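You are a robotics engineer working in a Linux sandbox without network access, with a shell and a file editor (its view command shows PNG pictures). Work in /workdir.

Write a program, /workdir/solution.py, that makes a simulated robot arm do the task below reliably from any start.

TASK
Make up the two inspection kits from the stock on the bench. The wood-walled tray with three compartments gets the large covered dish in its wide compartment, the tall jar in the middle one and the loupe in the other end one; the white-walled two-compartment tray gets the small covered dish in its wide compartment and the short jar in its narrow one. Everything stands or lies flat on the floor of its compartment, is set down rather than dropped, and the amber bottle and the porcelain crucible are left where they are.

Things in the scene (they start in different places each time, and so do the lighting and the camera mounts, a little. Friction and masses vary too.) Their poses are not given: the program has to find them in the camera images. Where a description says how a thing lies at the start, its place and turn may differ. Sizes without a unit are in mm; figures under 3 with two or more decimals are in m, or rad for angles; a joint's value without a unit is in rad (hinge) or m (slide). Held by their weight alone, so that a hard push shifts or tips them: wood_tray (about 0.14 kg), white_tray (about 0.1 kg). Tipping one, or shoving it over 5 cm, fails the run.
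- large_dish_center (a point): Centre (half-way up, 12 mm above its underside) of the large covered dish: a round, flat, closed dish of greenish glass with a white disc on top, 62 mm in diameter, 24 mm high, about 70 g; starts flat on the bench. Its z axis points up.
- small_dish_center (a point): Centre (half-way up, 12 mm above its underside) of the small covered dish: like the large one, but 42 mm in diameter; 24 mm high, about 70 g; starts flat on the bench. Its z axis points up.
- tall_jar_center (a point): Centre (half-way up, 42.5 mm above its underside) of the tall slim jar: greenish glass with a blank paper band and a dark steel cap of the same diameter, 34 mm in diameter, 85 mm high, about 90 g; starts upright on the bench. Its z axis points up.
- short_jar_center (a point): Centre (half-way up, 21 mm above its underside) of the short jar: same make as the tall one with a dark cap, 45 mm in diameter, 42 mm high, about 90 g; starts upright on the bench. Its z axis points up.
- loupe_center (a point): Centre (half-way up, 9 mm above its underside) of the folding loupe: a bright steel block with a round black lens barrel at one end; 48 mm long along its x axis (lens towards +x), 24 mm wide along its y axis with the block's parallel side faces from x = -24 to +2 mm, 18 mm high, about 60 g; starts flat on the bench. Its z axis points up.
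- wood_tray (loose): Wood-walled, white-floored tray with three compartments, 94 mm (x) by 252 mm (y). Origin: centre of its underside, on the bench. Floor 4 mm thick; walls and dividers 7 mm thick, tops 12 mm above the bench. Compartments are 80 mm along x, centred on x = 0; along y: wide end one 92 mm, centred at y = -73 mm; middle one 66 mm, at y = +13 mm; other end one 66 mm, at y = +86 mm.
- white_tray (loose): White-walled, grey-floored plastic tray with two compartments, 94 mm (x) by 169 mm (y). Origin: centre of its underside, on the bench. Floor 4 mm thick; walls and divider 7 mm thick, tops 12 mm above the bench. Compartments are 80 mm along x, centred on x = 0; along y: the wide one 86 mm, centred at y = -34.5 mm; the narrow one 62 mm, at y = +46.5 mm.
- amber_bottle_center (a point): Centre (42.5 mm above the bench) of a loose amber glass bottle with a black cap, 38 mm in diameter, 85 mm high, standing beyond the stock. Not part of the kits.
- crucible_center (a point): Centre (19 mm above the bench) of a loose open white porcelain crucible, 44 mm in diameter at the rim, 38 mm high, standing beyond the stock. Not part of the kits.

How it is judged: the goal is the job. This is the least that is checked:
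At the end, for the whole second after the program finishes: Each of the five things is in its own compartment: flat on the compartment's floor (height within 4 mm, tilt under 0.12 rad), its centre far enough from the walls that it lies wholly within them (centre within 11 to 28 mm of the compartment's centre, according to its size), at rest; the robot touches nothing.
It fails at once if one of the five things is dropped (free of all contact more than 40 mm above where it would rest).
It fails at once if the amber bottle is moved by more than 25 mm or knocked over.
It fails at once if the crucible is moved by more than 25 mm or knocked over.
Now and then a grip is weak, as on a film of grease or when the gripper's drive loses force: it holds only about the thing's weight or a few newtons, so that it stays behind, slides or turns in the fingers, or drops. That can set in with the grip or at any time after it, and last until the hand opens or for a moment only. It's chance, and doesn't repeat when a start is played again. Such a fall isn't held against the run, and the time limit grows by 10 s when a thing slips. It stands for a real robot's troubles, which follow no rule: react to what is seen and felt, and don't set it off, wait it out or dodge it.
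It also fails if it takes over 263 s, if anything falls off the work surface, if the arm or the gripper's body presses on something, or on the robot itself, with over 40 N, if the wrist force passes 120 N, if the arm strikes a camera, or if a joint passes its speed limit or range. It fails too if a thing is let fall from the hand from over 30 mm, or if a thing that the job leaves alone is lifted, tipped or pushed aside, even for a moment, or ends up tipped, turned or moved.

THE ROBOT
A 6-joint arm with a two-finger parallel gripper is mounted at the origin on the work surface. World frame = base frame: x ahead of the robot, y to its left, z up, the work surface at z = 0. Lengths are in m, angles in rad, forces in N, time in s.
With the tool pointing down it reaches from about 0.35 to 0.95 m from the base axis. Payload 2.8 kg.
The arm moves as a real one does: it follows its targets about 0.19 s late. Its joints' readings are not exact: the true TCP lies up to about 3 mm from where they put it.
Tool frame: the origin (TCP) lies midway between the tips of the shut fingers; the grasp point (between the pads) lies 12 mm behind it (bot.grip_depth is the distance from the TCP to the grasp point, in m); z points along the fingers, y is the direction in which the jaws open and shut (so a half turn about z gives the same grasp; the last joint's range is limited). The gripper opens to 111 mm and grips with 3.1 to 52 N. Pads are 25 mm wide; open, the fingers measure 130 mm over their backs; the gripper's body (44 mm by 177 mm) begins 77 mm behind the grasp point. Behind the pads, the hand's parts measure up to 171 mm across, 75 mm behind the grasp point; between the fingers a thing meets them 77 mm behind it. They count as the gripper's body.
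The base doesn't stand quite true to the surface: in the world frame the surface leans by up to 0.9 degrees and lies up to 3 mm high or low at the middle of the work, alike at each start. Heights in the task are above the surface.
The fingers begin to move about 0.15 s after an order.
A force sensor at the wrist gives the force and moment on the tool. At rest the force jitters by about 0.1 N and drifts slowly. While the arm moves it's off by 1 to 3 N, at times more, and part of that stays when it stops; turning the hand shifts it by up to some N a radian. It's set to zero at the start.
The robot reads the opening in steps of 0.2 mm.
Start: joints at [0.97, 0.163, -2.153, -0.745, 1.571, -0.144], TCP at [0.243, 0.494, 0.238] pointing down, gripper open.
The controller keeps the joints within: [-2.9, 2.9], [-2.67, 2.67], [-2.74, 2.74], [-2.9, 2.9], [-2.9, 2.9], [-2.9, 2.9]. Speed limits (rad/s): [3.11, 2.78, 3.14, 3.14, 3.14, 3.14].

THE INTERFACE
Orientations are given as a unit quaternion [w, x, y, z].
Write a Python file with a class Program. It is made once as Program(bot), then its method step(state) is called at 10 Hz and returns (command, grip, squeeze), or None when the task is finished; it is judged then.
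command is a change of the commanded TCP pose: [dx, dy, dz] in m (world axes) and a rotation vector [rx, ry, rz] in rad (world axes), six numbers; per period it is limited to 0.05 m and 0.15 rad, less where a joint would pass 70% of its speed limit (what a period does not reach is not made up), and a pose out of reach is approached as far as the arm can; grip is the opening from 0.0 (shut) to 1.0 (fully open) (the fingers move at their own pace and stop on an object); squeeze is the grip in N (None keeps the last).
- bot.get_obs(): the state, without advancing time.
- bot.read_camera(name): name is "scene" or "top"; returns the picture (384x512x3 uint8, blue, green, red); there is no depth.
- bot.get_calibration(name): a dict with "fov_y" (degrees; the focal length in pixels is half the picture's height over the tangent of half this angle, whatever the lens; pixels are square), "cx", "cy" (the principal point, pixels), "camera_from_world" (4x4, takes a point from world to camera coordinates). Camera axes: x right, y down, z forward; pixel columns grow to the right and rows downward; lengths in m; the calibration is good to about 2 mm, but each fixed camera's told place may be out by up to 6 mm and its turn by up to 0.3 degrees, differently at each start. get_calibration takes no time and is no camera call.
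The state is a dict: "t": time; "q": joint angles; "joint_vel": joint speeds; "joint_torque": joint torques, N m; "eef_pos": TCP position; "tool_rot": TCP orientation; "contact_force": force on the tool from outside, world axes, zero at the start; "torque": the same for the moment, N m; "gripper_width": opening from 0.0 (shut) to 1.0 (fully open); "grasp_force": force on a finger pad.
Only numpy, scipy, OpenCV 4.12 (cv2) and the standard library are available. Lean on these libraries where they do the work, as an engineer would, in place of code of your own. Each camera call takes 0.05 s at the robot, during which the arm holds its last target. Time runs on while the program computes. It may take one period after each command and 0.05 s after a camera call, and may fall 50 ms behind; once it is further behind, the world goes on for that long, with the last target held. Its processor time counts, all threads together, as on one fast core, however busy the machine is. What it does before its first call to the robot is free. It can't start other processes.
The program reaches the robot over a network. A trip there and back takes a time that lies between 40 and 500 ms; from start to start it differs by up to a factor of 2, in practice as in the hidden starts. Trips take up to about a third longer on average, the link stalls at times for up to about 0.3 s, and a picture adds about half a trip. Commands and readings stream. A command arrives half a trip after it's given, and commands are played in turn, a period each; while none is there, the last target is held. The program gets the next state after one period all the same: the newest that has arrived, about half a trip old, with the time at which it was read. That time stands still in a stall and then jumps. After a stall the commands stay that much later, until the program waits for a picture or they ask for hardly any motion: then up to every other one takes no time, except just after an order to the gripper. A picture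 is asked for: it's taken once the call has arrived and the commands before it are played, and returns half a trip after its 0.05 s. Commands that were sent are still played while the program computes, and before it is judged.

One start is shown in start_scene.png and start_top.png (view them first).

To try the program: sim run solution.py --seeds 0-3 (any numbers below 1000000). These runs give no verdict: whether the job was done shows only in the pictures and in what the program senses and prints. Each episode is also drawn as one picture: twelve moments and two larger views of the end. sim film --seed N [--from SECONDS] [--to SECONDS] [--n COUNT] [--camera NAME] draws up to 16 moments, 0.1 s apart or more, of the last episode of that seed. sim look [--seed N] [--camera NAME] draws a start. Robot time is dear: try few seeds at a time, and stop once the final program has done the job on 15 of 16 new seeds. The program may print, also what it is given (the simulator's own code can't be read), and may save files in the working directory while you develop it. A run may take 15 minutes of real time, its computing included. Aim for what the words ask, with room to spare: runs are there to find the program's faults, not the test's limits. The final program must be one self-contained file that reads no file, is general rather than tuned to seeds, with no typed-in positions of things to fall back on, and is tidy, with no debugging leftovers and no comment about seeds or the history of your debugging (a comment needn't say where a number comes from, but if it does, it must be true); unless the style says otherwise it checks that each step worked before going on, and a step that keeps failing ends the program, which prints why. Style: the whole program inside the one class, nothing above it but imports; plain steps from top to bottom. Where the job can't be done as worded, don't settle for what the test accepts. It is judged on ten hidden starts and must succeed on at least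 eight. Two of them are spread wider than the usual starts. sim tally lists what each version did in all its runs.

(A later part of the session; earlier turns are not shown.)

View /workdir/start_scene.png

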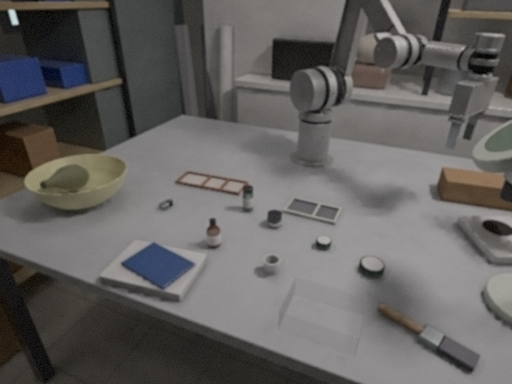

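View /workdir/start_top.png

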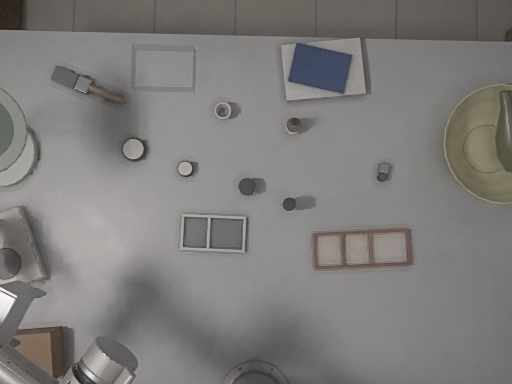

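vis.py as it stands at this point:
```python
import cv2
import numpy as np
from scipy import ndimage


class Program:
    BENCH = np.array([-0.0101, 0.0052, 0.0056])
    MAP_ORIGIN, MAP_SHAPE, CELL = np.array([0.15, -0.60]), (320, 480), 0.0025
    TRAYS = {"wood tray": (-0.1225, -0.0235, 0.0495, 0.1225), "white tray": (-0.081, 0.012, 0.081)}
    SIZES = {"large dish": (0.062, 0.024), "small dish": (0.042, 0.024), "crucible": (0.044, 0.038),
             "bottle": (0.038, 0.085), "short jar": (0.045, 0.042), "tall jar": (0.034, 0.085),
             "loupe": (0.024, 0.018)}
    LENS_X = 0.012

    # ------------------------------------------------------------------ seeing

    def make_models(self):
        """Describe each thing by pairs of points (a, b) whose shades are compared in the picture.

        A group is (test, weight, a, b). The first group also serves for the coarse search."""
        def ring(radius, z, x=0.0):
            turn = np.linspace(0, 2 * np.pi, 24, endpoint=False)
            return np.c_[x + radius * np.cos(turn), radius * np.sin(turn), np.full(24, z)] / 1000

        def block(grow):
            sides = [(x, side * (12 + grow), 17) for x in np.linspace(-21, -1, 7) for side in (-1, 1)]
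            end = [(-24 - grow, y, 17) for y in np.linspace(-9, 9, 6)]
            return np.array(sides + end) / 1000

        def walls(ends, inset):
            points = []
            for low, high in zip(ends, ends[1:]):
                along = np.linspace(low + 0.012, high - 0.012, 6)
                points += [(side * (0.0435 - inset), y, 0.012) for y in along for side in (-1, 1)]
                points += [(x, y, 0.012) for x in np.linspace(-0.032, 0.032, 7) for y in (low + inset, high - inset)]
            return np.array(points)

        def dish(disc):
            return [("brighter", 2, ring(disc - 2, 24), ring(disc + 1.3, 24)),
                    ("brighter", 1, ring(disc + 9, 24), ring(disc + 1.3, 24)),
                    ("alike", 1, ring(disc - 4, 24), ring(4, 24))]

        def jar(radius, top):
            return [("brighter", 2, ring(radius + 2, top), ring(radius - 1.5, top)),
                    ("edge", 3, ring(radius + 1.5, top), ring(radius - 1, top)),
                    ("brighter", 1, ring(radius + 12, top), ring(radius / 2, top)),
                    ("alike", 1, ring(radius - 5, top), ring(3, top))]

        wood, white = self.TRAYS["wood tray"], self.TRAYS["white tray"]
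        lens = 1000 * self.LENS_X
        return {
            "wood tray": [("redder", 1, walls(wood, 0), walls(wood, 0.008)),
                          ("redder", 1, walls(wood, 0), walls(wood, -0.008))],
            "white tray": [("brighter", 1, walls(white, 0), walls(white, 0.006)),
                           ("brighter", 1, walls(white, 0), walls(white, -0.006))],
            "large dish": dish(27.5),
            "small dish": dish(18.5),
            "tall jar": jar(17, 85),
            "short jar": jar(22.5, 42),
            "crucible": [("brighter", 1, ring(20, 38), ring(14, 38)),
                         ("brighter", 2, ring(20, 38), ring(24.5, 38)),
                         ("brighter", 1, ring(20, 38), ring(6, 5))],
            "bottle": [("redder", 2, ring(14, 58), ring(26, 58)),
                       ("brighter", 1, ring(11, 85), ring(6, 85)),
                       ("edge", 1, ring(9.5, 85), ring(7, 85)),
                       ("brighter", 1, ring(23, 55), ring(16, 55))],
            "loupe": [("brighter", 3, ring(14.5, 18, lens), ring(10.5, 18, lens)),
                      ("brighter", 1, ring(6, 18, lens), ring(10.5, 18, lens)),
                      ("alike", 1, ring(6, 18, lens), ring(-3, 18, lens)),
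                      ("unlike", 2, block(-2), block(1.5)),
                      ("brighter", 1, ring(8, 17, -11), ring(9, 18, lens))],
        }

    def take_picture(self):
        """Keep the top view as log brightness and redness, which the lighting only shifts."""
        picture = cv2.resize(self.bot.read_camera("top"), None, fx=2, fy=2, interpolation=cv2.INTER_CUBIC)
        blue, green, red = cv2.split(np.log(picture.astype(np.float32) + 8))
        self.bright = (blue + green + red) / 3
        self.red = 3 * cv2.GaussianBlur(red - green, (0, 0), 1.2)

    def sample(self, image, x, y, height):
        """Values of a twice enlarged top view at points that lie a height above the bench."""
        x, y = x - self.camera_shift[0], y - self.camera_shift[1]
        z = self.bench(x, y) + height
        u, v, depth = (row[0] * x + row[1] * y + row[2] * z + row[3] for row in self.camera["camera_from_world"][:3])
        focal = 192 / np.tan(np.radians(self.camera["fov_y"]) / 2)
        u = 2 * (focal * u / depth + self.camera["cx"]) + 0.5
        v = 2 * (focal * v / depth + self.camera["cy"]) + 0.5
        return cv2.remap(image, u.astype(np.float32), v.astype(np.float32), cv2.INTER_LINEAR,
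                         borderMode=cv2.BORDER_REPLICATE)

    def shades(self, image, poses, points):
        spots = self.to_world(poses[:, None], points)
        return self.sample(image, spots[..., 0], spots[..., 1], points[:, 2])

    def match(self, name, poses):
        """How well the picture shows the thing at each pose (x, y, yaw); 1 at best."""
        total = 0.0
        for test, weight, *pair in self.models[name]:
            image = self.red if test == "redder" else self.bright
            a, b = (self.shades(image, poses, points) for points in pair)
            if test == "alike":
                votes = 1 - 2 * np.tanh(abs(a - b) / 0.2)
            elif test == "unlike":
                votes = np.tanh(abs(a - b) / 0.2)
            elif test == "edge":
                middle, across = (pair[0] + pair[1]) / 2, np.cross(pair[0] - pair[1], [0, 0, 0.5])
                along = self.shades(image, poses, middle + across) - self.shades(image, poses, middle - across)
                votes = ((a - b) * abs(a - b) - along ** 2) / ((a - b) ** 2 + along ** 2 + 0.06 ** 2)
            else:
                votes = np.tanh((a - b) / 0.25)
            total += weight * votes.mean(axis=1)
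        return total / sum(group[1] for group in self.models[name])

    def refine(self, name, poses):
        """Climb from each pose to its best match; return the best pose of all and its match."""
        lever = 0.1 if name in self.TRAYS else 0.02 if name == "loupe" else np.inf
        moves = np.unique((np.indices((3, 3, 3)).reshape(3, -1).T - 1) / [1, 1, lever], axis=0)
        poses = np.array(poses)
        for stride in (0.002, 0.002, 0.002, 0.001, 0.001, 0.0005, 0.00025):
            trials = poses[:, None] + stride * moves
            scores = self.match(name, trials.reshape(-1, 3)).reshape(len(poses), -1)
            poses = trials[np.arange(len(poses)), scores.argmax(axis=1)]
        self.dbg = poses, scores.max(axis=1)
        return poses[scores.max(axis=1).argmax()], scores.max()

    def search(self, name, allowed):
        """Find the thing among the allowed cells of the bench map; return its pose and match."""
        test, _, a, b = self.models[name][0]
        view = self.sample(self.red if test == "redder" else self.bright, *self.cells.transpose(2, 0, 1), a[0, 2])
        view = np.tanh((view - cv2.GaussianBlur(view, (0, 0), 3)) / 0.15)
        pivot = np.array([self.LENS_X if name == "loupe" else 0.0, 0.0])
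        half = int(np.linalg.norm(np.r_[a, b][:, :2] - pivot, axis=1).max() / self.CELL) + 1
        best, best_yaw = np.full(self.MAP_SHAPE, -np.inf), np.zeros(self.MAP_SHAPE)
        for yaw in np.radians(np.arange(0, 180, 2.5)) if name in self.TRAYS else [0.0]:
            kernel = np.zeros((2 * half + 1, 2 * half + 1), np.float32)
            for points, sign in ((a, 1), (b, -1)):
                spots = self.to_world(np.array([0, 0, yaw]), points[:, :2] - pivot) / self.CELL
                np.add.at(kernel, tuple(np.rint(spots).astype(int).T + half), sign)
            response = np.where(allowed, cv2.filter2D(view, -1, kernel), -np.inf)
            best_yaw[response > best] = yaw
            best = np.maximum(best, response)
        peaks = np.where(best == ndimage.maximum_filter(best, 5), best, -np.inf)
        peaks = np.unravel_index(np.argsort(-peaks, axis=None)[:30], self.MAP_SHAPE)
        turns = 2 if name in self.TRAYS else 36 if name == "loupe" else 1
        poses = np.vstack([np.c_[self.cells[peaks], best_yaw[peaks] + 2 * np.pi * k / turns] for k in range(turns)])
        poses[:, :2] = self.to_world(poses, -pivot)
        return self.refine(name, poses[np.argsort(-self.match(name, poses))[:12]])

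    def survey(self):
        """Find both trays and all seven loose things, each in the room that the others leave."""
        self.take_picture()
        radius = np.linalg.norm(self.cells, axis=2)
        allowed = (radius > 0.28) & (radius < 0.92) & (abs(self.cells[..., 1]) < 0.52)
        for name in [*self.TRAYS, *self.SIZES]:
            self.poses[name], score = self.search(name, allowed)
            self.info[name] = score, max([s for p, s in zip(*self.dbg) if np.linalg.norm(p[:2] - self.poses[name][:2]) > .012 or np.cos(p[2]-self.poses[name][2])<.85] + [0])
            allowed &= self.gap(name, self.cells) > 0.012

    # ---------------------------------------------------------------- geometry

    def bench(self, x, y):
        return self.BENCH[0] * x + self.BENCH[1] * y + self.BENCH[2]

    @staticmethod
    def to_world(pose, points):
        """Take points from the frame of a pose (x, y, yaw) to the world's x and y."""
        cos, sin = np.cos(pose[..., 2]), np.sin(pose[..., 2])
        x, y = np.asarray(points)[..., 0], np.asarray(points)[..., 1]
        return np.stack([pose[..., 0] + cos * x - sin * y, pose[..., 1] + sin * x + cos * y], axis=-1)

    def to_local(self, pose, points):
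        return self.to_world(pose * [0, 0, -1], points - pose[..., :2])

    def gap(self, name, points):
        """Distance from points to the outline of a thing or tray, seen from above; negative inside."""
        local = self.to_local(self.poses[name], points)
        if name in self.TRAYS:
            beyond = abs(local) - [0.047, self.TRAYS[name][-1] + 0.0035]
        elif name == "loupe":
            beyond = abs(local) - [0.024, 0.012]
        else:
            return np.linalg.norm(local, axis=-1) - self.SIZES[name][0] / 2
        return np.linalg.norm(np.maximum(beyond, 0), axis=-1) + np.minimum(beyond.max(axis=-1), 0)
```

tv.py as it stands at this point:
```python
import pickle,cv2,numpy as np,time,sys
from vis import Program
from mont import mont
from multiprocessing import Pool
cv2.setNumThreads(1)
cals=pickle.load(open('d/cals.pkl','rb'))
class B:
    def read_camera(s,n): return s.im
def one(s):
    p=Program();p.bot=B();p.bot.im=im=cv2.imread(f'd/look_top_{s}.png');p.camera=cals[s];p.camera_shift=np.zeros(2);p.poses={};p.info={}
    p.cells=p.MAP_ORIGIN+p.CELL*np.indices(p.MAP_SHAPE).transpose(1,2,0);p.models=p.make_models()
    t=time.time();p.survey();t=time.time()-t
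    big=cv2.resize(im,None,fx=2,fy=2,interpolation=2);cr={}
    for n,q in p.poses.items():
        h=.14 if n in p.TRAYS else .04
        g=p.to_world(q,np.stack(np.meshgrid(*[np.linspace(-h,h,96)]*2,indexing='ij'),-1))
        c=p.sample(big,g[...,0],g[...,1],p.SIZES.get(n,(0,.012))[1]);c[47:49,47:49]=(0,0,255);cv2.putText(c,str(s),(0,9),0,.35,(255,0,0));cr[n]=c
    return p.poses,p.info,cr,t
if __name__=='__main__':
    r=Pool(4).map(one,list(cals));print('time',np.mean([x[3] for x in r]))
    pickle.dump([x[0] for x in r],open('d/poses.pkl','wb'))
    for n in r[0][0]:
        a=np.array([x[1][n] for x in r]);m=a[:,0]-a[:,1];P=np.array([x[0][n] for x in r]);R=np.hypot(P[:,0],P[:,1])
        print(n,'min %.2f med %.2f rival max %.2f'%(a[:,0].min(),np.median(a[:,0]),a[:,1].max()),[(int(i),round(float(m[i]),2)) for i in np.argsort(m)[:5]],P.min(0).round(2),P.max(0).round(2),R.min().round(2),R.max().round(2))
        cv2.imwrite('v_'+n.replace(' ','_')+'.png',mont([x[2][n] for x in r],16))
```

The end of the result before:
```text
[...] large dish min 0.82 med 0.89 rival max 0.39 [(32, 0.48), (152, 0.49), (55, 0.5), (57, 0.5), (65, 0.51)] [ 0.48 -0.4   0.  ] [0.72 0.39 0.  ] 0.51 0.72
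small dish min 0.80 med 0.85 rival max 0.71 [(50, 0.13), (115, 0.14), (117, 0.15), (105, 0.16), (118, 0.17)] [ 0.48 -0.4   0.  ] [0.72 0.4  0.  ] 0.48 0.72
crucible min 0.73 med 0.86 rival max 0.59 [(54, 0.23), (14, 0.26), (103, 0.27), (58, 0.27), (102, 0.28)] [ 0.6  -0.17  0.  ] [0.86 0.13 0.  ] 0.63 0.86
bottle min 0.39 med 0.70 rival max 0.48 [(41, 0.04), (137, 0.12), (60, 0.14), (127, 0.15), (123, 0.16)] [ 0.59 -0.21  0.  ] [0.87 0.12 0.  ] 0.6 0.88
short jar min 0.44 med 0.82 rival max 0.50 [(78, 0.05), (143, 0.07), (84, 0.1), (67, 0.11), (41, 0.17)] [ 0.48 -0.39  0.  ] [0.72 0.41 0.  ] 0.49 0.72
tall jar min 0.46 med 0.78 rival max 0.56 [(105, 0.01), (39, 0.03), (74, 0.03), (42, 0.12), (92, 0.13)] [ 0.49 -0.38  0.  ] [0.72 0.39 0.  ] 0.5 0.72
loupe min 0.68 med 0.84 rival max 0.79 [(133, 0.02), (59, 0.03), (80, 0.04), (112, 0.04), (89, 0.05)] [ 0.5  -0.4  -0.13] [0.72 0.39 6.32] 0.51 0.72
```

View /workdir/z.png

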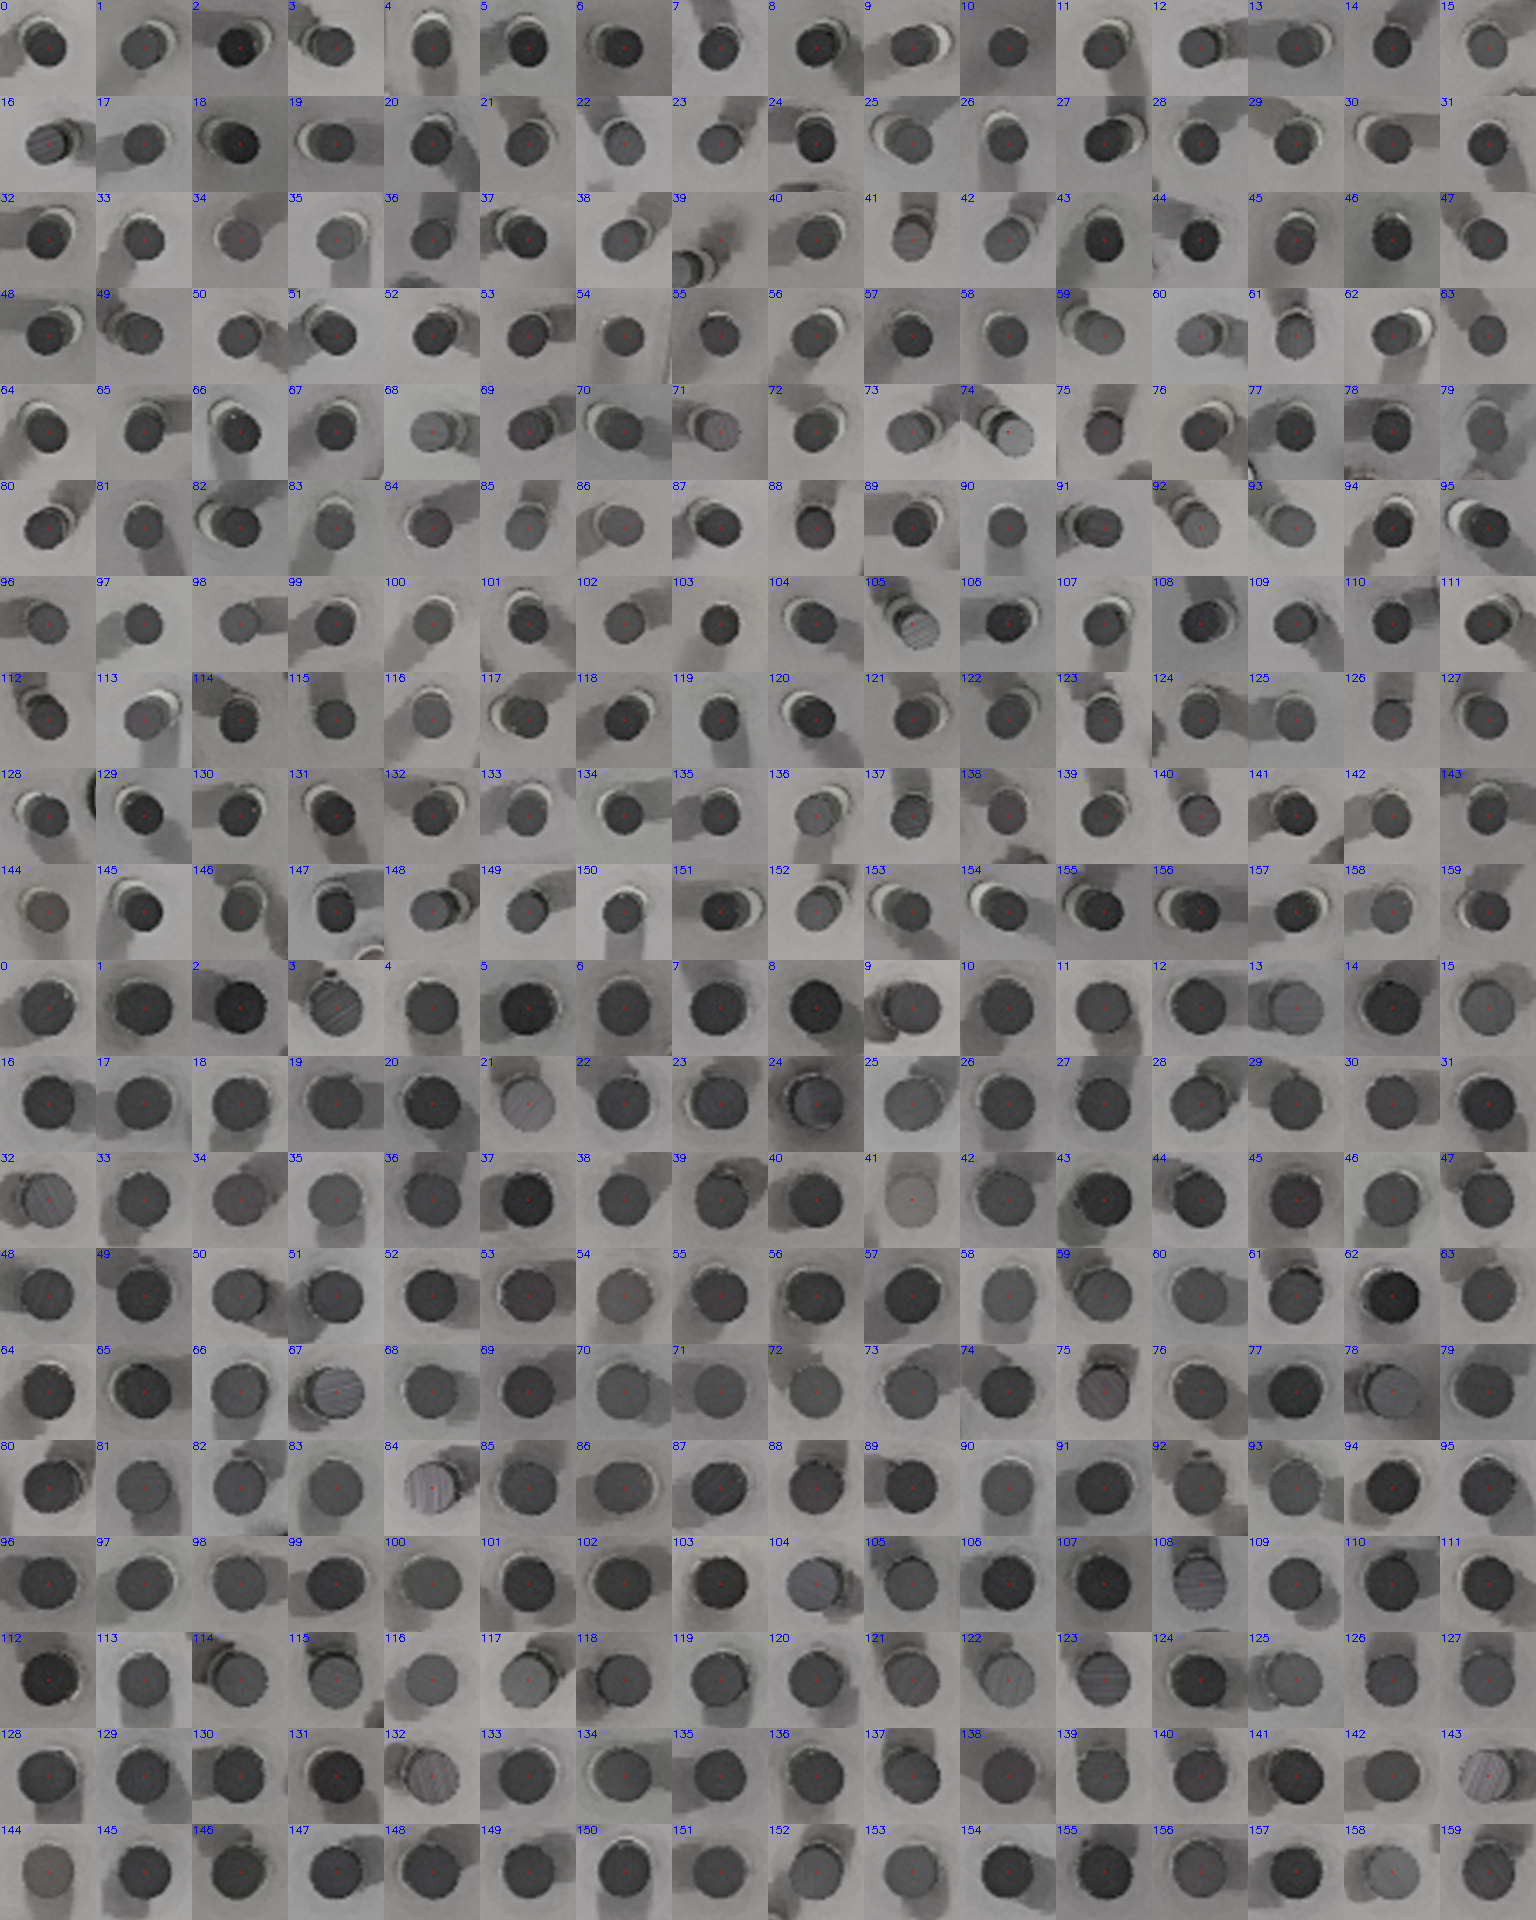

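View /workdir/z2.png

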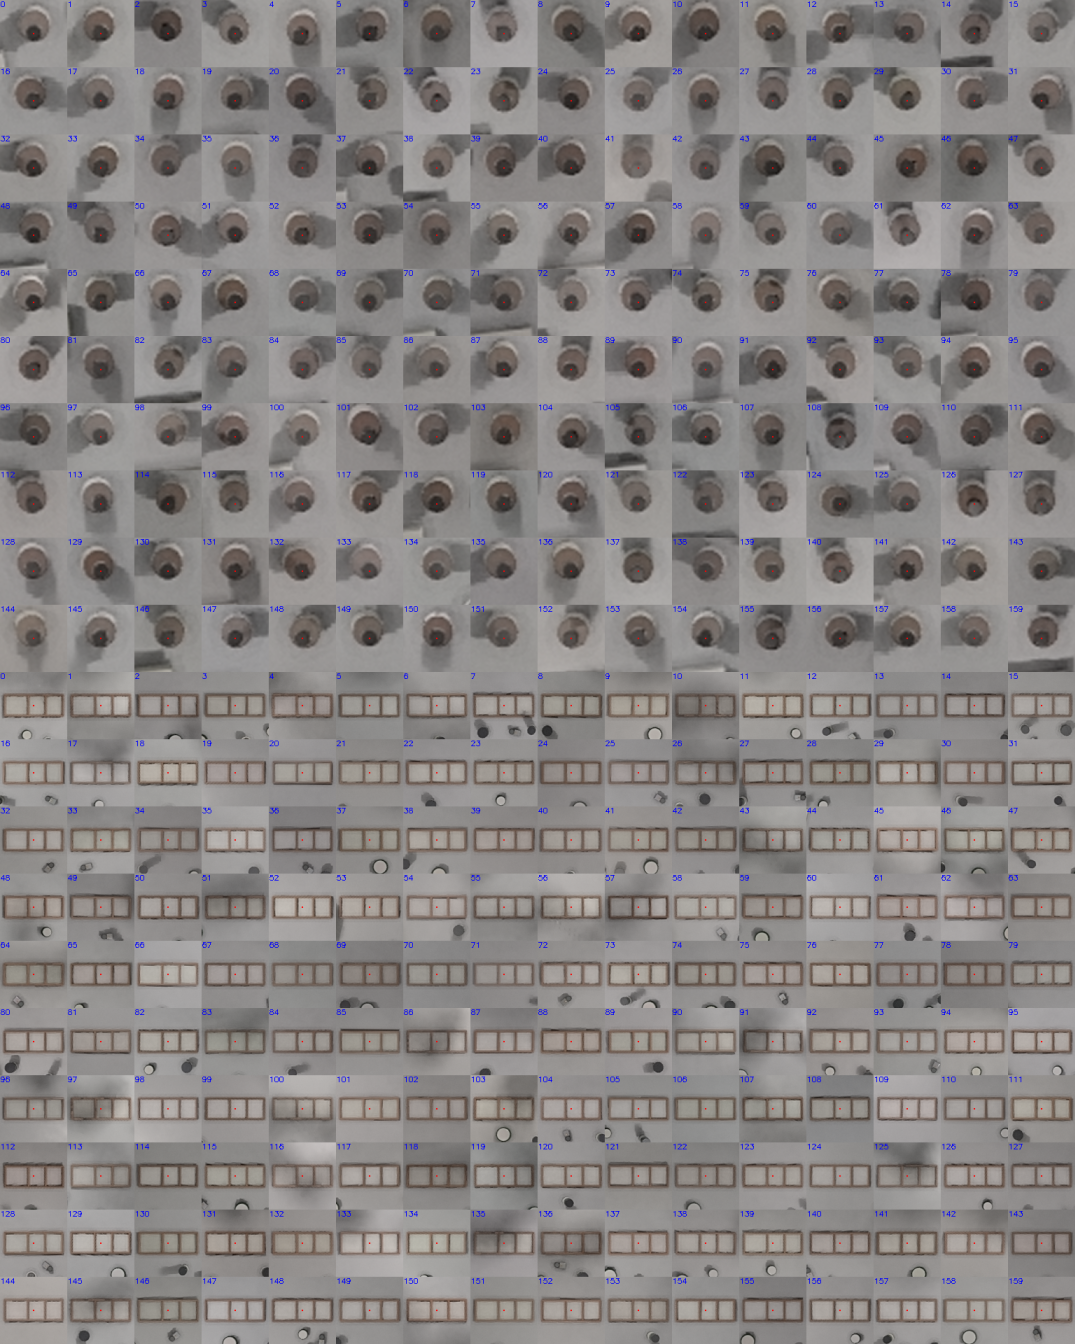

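```bash
cd /workdir; for s in $(seq 40 159); do p=$(sim look --seed $s --camera scene | awk '{print $2}'); mv $p d/look_scene_$s.png; done
cp d/poses.pkl d/poses0.pkl
python3 - <<'E'
s=open('vis.py').read()
s=s.replace("((a - b) * abs(a - b) - along ** 2) / ((a - b) ** 2 + along ** 2 + 0.06 ** 2)","((a - b) ** 2 - 2 * along ** 2) / ((a - b) ** 2 + 2 * along ** 2 + 0.08 ** 2)")
s=s.replace('''("brighter", 2, ring(radius + 2, top), ring(radius - 1.5, top)),
                    ("edge", 3,''','''("brighter", 1, ring(radius + 2, top), ring(radius - 1.5, top)),
                    ("edge", 5,''')
s=s.replace("[:12]])","[:30]])")
s=s.replace('("redder", 2, ring(14, 58)','("redder", 3, ring(14, 58)')
s=s.replace('''("unlike", 2, block(-2), block(1.5)),''','''("brighter", 1, block(-2), block(1.5)),
                      ("edge", 2, block(-1.5), block(1)),''')
s=s.replace('''            elif test == "unlike":
                votes = np.tanh(abs(a - b) / 0.2)
''','')
open('vis.py','w').write(s)
E
python3 tv.py; python3 -c "
import pickle,numpy as np
a,b=[pickle.load(open(f,'rb')) for f in('d/poses0.pkl','d/poses.pkl')]
for s in range(160):
  for n in a[s]:
    d=b[s][n]-a[s][n]
    if np.hypot(*d[:2])>.002 or np.cos(d[2])<.99:print(s,n,(d*1000).round(1))
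"
```

View /workdir/v_loupe.png

```text
time 1.4230427667498589
wood tray min 0.58 med 0.75 rival max 0.67 [(71, 0.12), (58, 0.12), (20, 0.12), (91, 0.12), (25, 0.13)] [ 0.32 -0.31 -0.09] [0.58 0.34 6.2 ] 0.42 0.63
white tray min 0.94 med 0.97 rival max 0.74 [(118, 0.24), (81, 0.24), (55, 0.25), (54, 0.25), (32, 0.25)] [ 0.32 -0.33 -0.06] [0.59 0.32 6.22] 0.42 0.63
large dish min 0.82 med 0.89 rival max 0.39 [(32, 0.48), (152, 0.49), (55, 0.5), (57, 0.5), (65, 0.51)] [ 0.48 -0.4   0.  ] [0.72 0.39 0.  ] 0.51 0.72
small dish min 0.80 med 0.85 rival max 0.71 [(50, 0.13), (115, 0.14), (117, 0.15), (105, 0.16), (118, 0.17)] [ 0.48 -0.4   0.  ] [0.72 0.4  0.  ] 0.48 0.72
crucible min 0.73 med 0.86 rival max 0.59 [(54, 0.23), (14, 0.26), (103, 0.27), (58, 0.27), (102, 0.28)] [ 0.6  -0.17  0.  ] [0.86 0.13 0.  ] 0.63 0.86
bottle min 0.45 med 0.66 rival max 0.48 [(41, 0.09), (137, 0.13), (106, 0.14), (22, 0.14), (72, 0.15)] [ 0.59 -0.21  0.  ] [0.87 0.12 0.  ] 0.6 0.88
short jar min 0.44 med 0.76 rival max 0.47 [(84, 0.01), (78, 0.12), (143, 0.14), (41, 0.14), (132, 0.15)] [ 0.48 -0.39  0.  ] [0.72 0.41 0.  ] 0.49 0.72
tall jar min 0.37 med 0.73 rival max 0.49 [(105, 0.02), (84, 0.03), (39, 0.07), (74, 0.08), (42, 0.14)] [ 0.49 -0.38  0.  ] [0.89 0.39 0.  ] 0.5 0.9
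loupe min 0.54 med 0.76 rival max 0.65 [(79, 0.04), (72, 0.04), (133, 0.05), (88, 0.05), (59, 0.06)] [ 0.5  -0.4  -0.06] [0.72 0.39 6.42] 0.51 0.72
1 tall jar [-2.7  2.5  0. ]
4 loupe [  -0.9    2.  -123.6]
5 loupe [   1.7    1.7 -137.5]
8 bottle [-1.8 -1.3  0. ]
9 short jar [1.2 3.  0. ]
13 tall jar [1. 2. 0.]
14 loupe [  0.9   1.7 162. ]
21 tall jar [-1.2  2.   0. ]
22 tall jar [1.8 2.  0. ]
26 tall jar [-2.8  0.   0. ]
38 tall jar [ 2. -2.  0.]
39 tall jar [ 26.2 -31.    0. ]
42 bottle [2.2 0.8 0. ]
43 loupe [ -1.9  -0.9 149.1]
45 tall jar [3.2 0.  0. ]
50 bottle [ 2.  -3.3  0. ]
52 bottle [-2.  0.  0.]
56 tall jar [ 2.8 -4.2  0. ]
59 loupe [-2.000e-01  2.200e+00  2.125e+02]
60 bottle [ 1.5 -2.   0. ]
60 tall jar [-1.2  1.7  0. ]
61 tall jar [2.8 0.3 0. ]
62 short jar [2. 2. 0.]
67 short jar [0.  2.8 0. ]
71 tall jar [-3.2 -3.   0. ]
73 tall jar [ 1.  -2.5  0. ]
75 bottle [-1.8 -1.   0. ]
76 short jar [1.  1.8 0. ]
79 tall jar [-3.2 -1.5  0. ]
80 tall jar [ 2.5 -4.   0. ]
84 short jar [-54.  477.5   0. ]
84 tall jar [ 351.3 -279.     0. ]
85 tall jar [ 1.5 -3.3  0. ]
86 tall jar [-2.8 -4.   0. ]
100 short jar [-1.  2.  0.]
105 tall jar [-153.2 -207.5    0. ]
109 bottle [-1.  -2.5  0. ]
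111 bottle [-2.   0.8  0. ]
111 tall jar [ 0.3 -2.   0. ]
116 tall jar [-2.5 -0.5  0. ]
117 short jar [ 2.2 -1.8  0. ]
123 bottle [-2.   3.3  0. ]
123 tall jar [ 2.3 -1.   0. ]
128 bottle [-3.8  0.   0. ]
128 short jar [ 1.2 -2.7  0. ]
128 tall jar [2. 2. 0.]
130 loupe [   2.2   -0.  -136.1]
139 short jar [-1.5 -1.5  0. ]
140 bottle [2.2 0.  0. ]
143 short jar [ 0.5 -3.2  0. ]
153 bottle [-1.5 -1.5  0. ]
155 bottle [ 2.5 -0.5  0. ]
```

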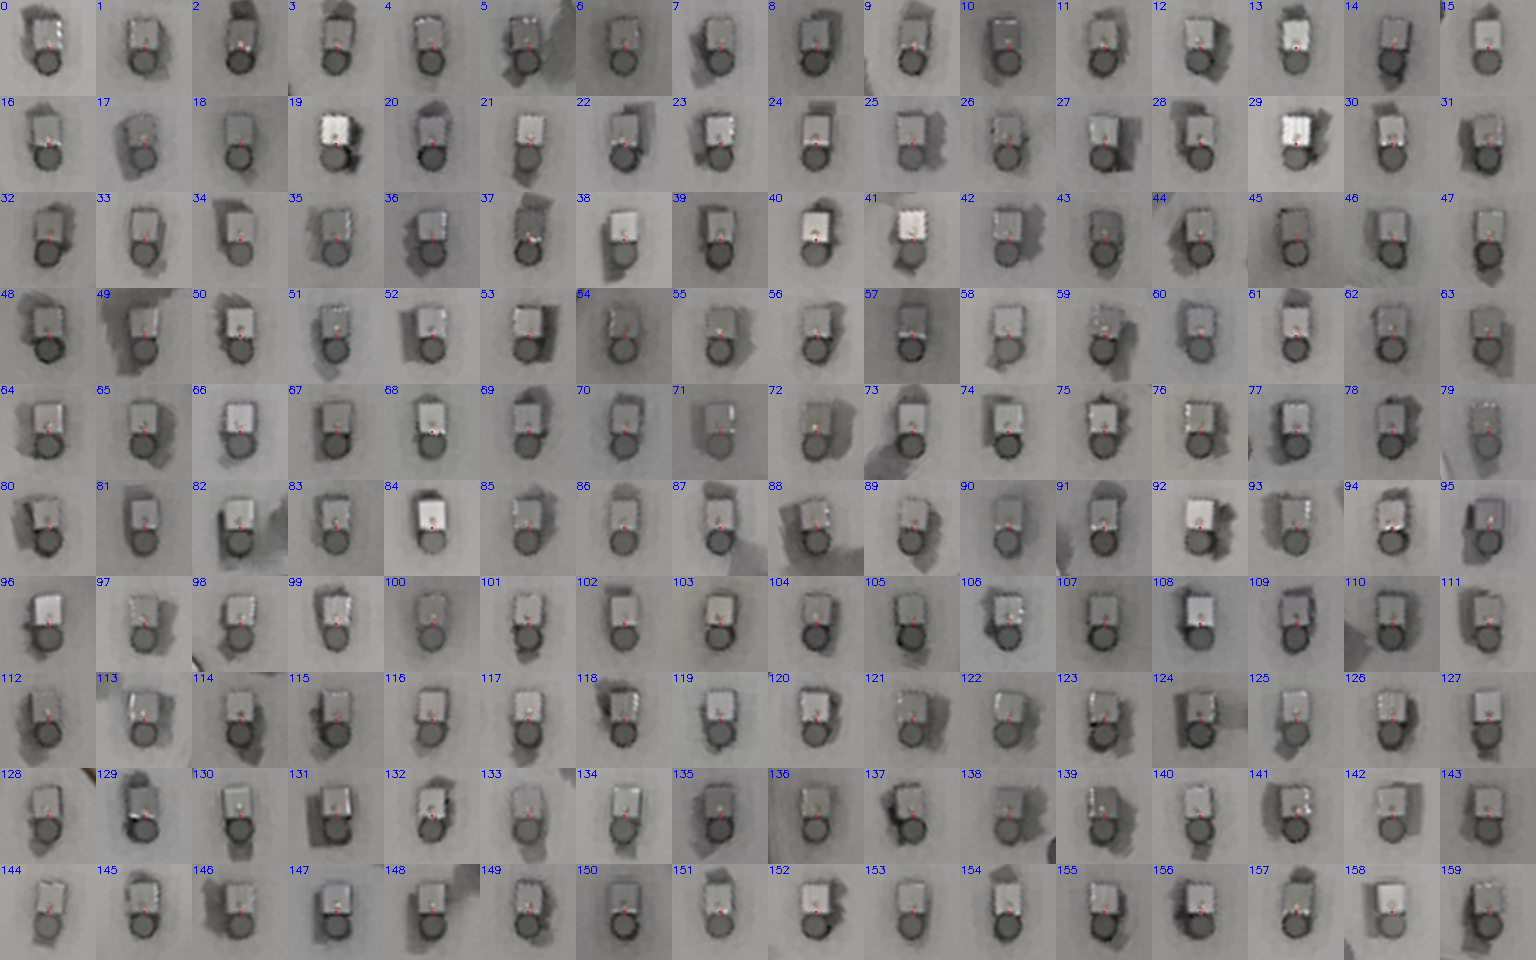

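```bash
cd /workdir; python3 - <<'E'
s=open('vis.py').read()
a=s.index('        def jar(');b=s.index('        wood, white')
s=s[:a]+'''        def jar(radius, top, band):
            return [("brighter", 2, ring(radius + 2, top), ring(radius - 1.5, top)),
                    ("edge", 5, ring(radius + 1, top), ring(radius - 1.5, top)),
                    ("brighter", 2, ring(radius + 1.5, band), ring(radius - 2, band)),
                    ("brighter", 1, ring(radius + 12, top), ring(radius - 1, top - 10)),
                    ("alike", 1, ring(radius - 5, top), ring(3, top))]

'''+s[b:]
s=s.replace("jar(17, 85)","jar(17, 85, 45)").replace("jar(22.5, 42)","jar(22.5, 42, 20)")
s=s.replace("cv2.filter2D(view, -1, kernel)","abs(cv2.filter2D(view, -1, kernel))").replace("axis=None)[:30]","axis=None)[:100]").replace("filter(best, 5)","filter(best, 3)")
a=s.index('        for name in [*self.TRAYS, *self.SIZES]:');b=s.index('    # ---------------------------------------------------------------- geo')
s=s[:a]+'''        for names in (list(self.TRAYS), list(self.SIZES)):
            found = {}
            while names:
                for name in names:
                    if name not in found:
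                        found[name] = self.search(name, allowed)
                        self.info[name] = found[name][1], max([s for p, s in zip(*self.dbg) if np.linalg.norm(p[:2] - found[name][0][:2]) > .012 or np.cos(p[2]-found[name][0][2])<.85] + [0])
                surest = max(names, key=lambda name: found[name][1])
                names.remove(surest)
                self.poses[surest] = found[surest][0]
                allowed &= self.gap(surest, self.cells) > 0.02
                found = {name: fit for name, fit in found.items() if self.gap(surest, fit[0][:2]) > 0.02}

'''+s[b:]
open('vis.py','w').write(s)
E
python3 tv.py; python3 -c "
import pickle,numpy as np
a,b=[pickle.load(open(f,'rb')) for f in('d/poses0.pkl','d/poses.pkl')]
for s in range(160):
  for n in a[s]:
    d=b[s][n]-a[s][n]
    if np.hypot(*d[:2])>.0025 or np.cos(d[2])<.98:print(s,n,(d*1000).round(1))
"
```

View /workdir/v_tall_jar.png

```text
time 1.4682744309306144
white tray min 0.94 med 0.97 rival max 0.74 [(118, 0.24), (81, 0.24), (55, 0.25), (54, 0.25), (32, 0.25)] [ 0.32 -0.33 -0.09] [0.59 0.32 6.22] 0.42 0.63
wood tray min 0.58 med 0.75 rival max 0.67 [(71, 0.12), (58, 0.12), (20, 0.12), (91, 0.12), (25, 0.13)] [ 0.32 -0.31 -0.09] [0.58 0.34 6.2 ] 0.42 0.63
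crucible min 0.73 med 0.86 rival max 0.59 [(54, 0.23), (14, 0.26), (103, 0.27), (58, 0.27), (102, 0.28)] [ 0.6  -0.17  0.  ] [0.86 0.13 0.  ] 0.63 0.86
large dish min 0.82 med 0.89 rival max 0.40 [(32, 0.46), (8, 0.47), (152, 0.49), (16, 0.5), (55, 0.5)] [ 0.48 -0.4   0.  ] [0.72 0.39 0.  ] 0.51 0.72
small dish min 0.80 med 0.85 rival max 0.71 [(50, 0.13), (115, 0.14), (117, 0.15), (105, 0.16), (118, 0.17)] [ 0.48 -0.4   0.  ] [0.72 0.4  0.  ] 0.48 0.72
loupe min 0.54 med 0.76 rival max 0.65 [(79, 0.04), (72, 0.04), (133, 0.05), (88, 0.05), (59, 0.06)] [ 0.5  -0.4  -0.06] [0.72 0.39 6.42] 0.51 0.72
tall jar min 0.37 med 0.69 rival max 0.64 [(85, 0.01), (86, 0.03), (74, 0.03), (105, 0.03), (39, 0.03)] [ 0.49 -0.38  0.  ] [0.72 0.39 0.  ] 0.5 0.73
short jar min 0.43 med 0.73 rival max 0.74 [(43, 0.0), (122, 0.0), (42, 0.0), (131, 0.0), (86, 0.01)] [ 0.48 -0.39  0.  ] [0.72 0.41 0.  ] 0.49 0.72
bottle min 0.45 med 0.66 rival max 0.48 [(41, 0.09), (22, 0.13), (137, 0.13), (106, 0.14), (72, 0.15)] [ 0.59 -0.21  0.  ] [0.87 0.12 0.  ] 0.6 0.88
1 short jar [1.3 2.8 0. ]
1 tall jar [ 0.8 -3.5  0. ]
3 short jar [3.  1.5 0. ]
5 short jar [ 1.8 -2.5  0. ]
7 short jar [ 0.5 -3.5  0. ]
7 tall jar [ 3.5 -2.   0. ]
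9 short jar [0. 3. 0.]
15 short jar [2.2 1.3 0. ]
16 tall jar [ 2.2 -2.2  0. ]
21 tall jar [ 3.5 -2.5  0. ]
28 short jar [ 1.5 -4.   0. ]
38 tall jar [ 1.5 -2.   0. ]
39 tall jar [ 27.5 -37.5   0. ]
42 tall jar [ 2.8 -1.8  0. ]
45 tall jar [ 4.5 -1.3  0. ]
48 tall jar [ 0. -3.  0.]
50 bottle [ 2.  -3.3  0. ]
51 short jar [2.  1.8 0. ]
56 tall jar [ 3.3 -4.7  0. ]
57 tall jar [2.7 1.5 0. ]
59 loupe [-2.000e-01  2.200e+00  2.125e+02]
60 tall jar [ 1.8 -4.3  0. ]
61 tall jar [2.8 0.3 0. ]
62 short jar [1.7 2.2 0. ]
66 tall jar [2.  2.8 0. ]
67 short jar [0.5 2.5 0. ]
73 tall jar [ 1.5 -5.5  0. ]
77 short jar [ 1.8 -2.   0. ]
78 short jar [2.  3.8 0. ]
80 tall jar [ 3.  -4.3  0. ]
84 short jar [ 1.5 -2.3  0. ]
85 short jar [1.3 2.7 0. ]
85 tall jar [ 2.7 -1.3  0. ]
86 short jar [-0.2 -3.5  0. ]
87 tall jar [0.2 2.8 0. ]
100 short jar [-0.2  3.   0. ]
101 short jar [2.  1.8 0. ]
104 short jar [ 1.8 -2.8  0. ]
107 tall jar [2.5 0.3 0. ]
109 bottle [-1.  -2.5  0. ]
114 tall jar [ 3.  -1.8  0. ]
115 short jar [3.2 1.5 0. ]
117 short jar [ 2.8 -1.3  0. ]
122 short jar [2. 2. 0.]
123 bottle [-2.   3.3  0. ]
123 tall jar [ 3.  -0.5  0. ]
128 bottle [-3.8  0.   0. ]
128 short jar [ 1.2 -2.5  0. ]
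128 tall jar [1.8 2.3 0. ]
132 short jar [3.2 2.5 0. ]
133 short jar [ 2. -2.  0.]
136 short jar [1.8 2.  0. ]
139 tall jar [ 2.2 -3.   0. ]
143 short jar [ 0.5 -3.   0. ]
146 short jar [ 2.2 -2.8  0. ]
150 tall jar [ 1.5 -2.3  0. ]
155 bottle [ 2.5 -0.5  0. ]
155 short jar [1.  2.5 0. ]
159 tall jar [-0.5  2.5  0. ]
```

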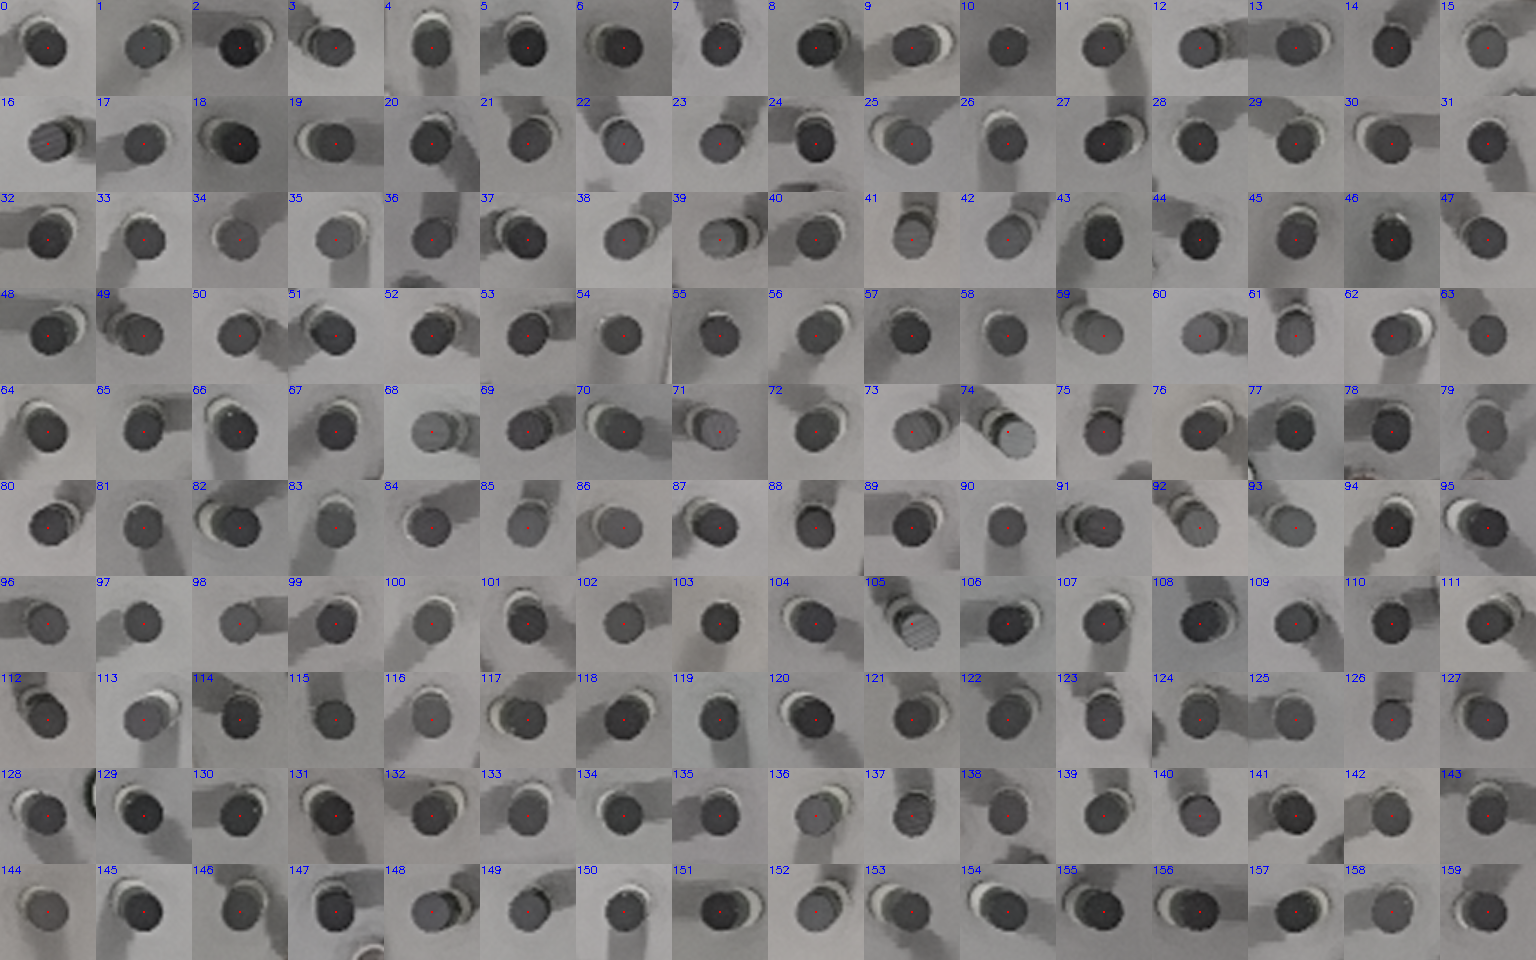

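```bash
cd /workdir; python3 - <<'E'
s=open('vis.py').read()
s=s.replace("(list(self.TRAYS), list(self.SIZES))",'(list(self.TRAYS), ["large dish", "small dish", "crucible", "bottle", "loupe"], ["short jar", "tall jar"])')
s=s.replace("0.08 ** 2","0.15 ** 2").replace('ring(radius + 1, top), ring(radius - 1.5, top)','ring(radius + 1.5, top), ring(radius - 1.5, top)').replace('("brighter", 2, ring(radius + 1.5, band)','("brighter", 1, ring(radius + 1.5, band)')
open('vis.py','w').write(s)
E
python3 tv.py; python3 -c "
import pickle,numpy as np
a,b=[pickle.load(open(f,'rb')) for f in('d/poses0.pkl','d/poses.pkl')]
for s in range(160):
  for n in a[s]:
    d=b[s][n]-a[s][n]
    if np.hypot(*d[:2])>.0025 or np.cos(d[2])<.98:print(s,n,(d*1000).round(1))
"
```

```text
time 1.4643471583724021
white tray min 0.94 med 0.97 rival max 0.74 [(118, 0.24), (81, 0.24), (55, 0.25), (54, 0.25), (32, 0.25)] [ 0.32 -0.33 -0.09] [0.59 0.32 6.22] 0.42 0.63
wood tray min 0.58 med 0.75 rival max 0.67 [(71, 0.12), (58, 0.12), (20, 0.12), (91, 0.12), (25, 0.13)] [ 0.32 -0.31 -0.09] [0.58 0.34 6.2 ] 0.42 0.63
crucible min 0.73 med 0.86 rival max 0.59 [(54, 0.23), (14, 0.26), (103, 0.27), (58, 0.27), (102, 0.28)] [ 0.6  -0.17  0.  ] [0.86 0.13 0.  ] 0.63 0.86
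large dish min 0.82 med 0.89 rival max 0.40 [(32, 0.46), (8, 0.47), (152, 0.49), (16, 0.5), (55, 0.5)] [ 0.48 -0.4   0.  ] [0.72 0.39 0.  ] 0.51 0.72
small dish min 0.80 med 0.85 rival max 0.71 [(50, 0.13), (115, 0.14), (117, 0.15), (105, 0.16), (118, 0.17)] [ 0.48 -0.4   0.  ] [0.72 0.4  0.  ] 0.48 0.72
loupe min 0.51 med 0.74 rival max 0.64 [(79, 0.02), (43, 0.03), (72, 0.03), (59, 0.04), (55, 0.04)] [ 0.5  -0.4  -0.06] [0.72 0.39 6.42] 0.51 0.72
bottle min 0.44 med 0.65 rival max 0.48 [(41, 0.07), (137, 0.11), (106, 0.12), (22, 0.13), (72, 0.14)] [ 0.59 -0.21  0.  ] [0.87 0.12 0.  ] 0.6 0.88
tall jar min 0.38 med 0.69 rival max 0.48 [(105, 0.05), (74, 0.09), (79, 0.11), (136, 0.14), (1, 0.14)] [ 0.49 -0.38  0.  ] [0.72 0.39 0.  ] 0.5 0.72
short jar min 0.44 med 0.72 rival max 0.38 [(78, 0.12), (84, 0.13), (41, 0.15), (143, 0.15), (132, 0.21)] [ 0.48 -0.39  0.  ] [0.72 0.41 0.  ] 0.49 0.72
7 short jar [ 0.7 -3.8  0. ]
9 short jar [0.3 3.2 0. ]
38 tall jar [ 1.8 -2.   0. ]
39 tall jar [ 27.2 -37.8   0. ]
42 tall jar [ 2.  -1.8  0. ]
45 tall jar [ 2.8 -1.   0. ]
56 tall jar [ 3.  -4.2  0. ]
57 tall jar [2.7 1.5 0. ]
61 tall jar [2.8 0.3 0. ]
62 short jar [1.7 2.  0. ]
67 short jar [0.5 2.8 0. ]
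73 tall jar [ 1.  -3.3  0. ]
80 tall jar [ 2.5 -3.8  0. ]
85 short jar [1.2 2.7 0. ]
85 tall jar [ 1.8 -2.8  0. ]
100 short jar [-0.   2.5  0. ]
109 bottle [-1.  -2.5  0. ]
114 tall jar [ 3.3 -1.5  0. ]
123 tall jar [ 3.  -0.8  0. ]
128 bottle [-3.8  0.   0. ]
128 short jar [ 1.2 -2.7  0. ]
128 tall jar [2. 2. 0.]
132 short jar [2.2 1.5 0. ]
137 tall jar [ 2. -2.  0.]
143 short jar [ 0.5 -3.   0. ]
146 short jar [ 2.2 -2.5  0. ]
155 bottle [ 2.5 -0.5  0. ]
```

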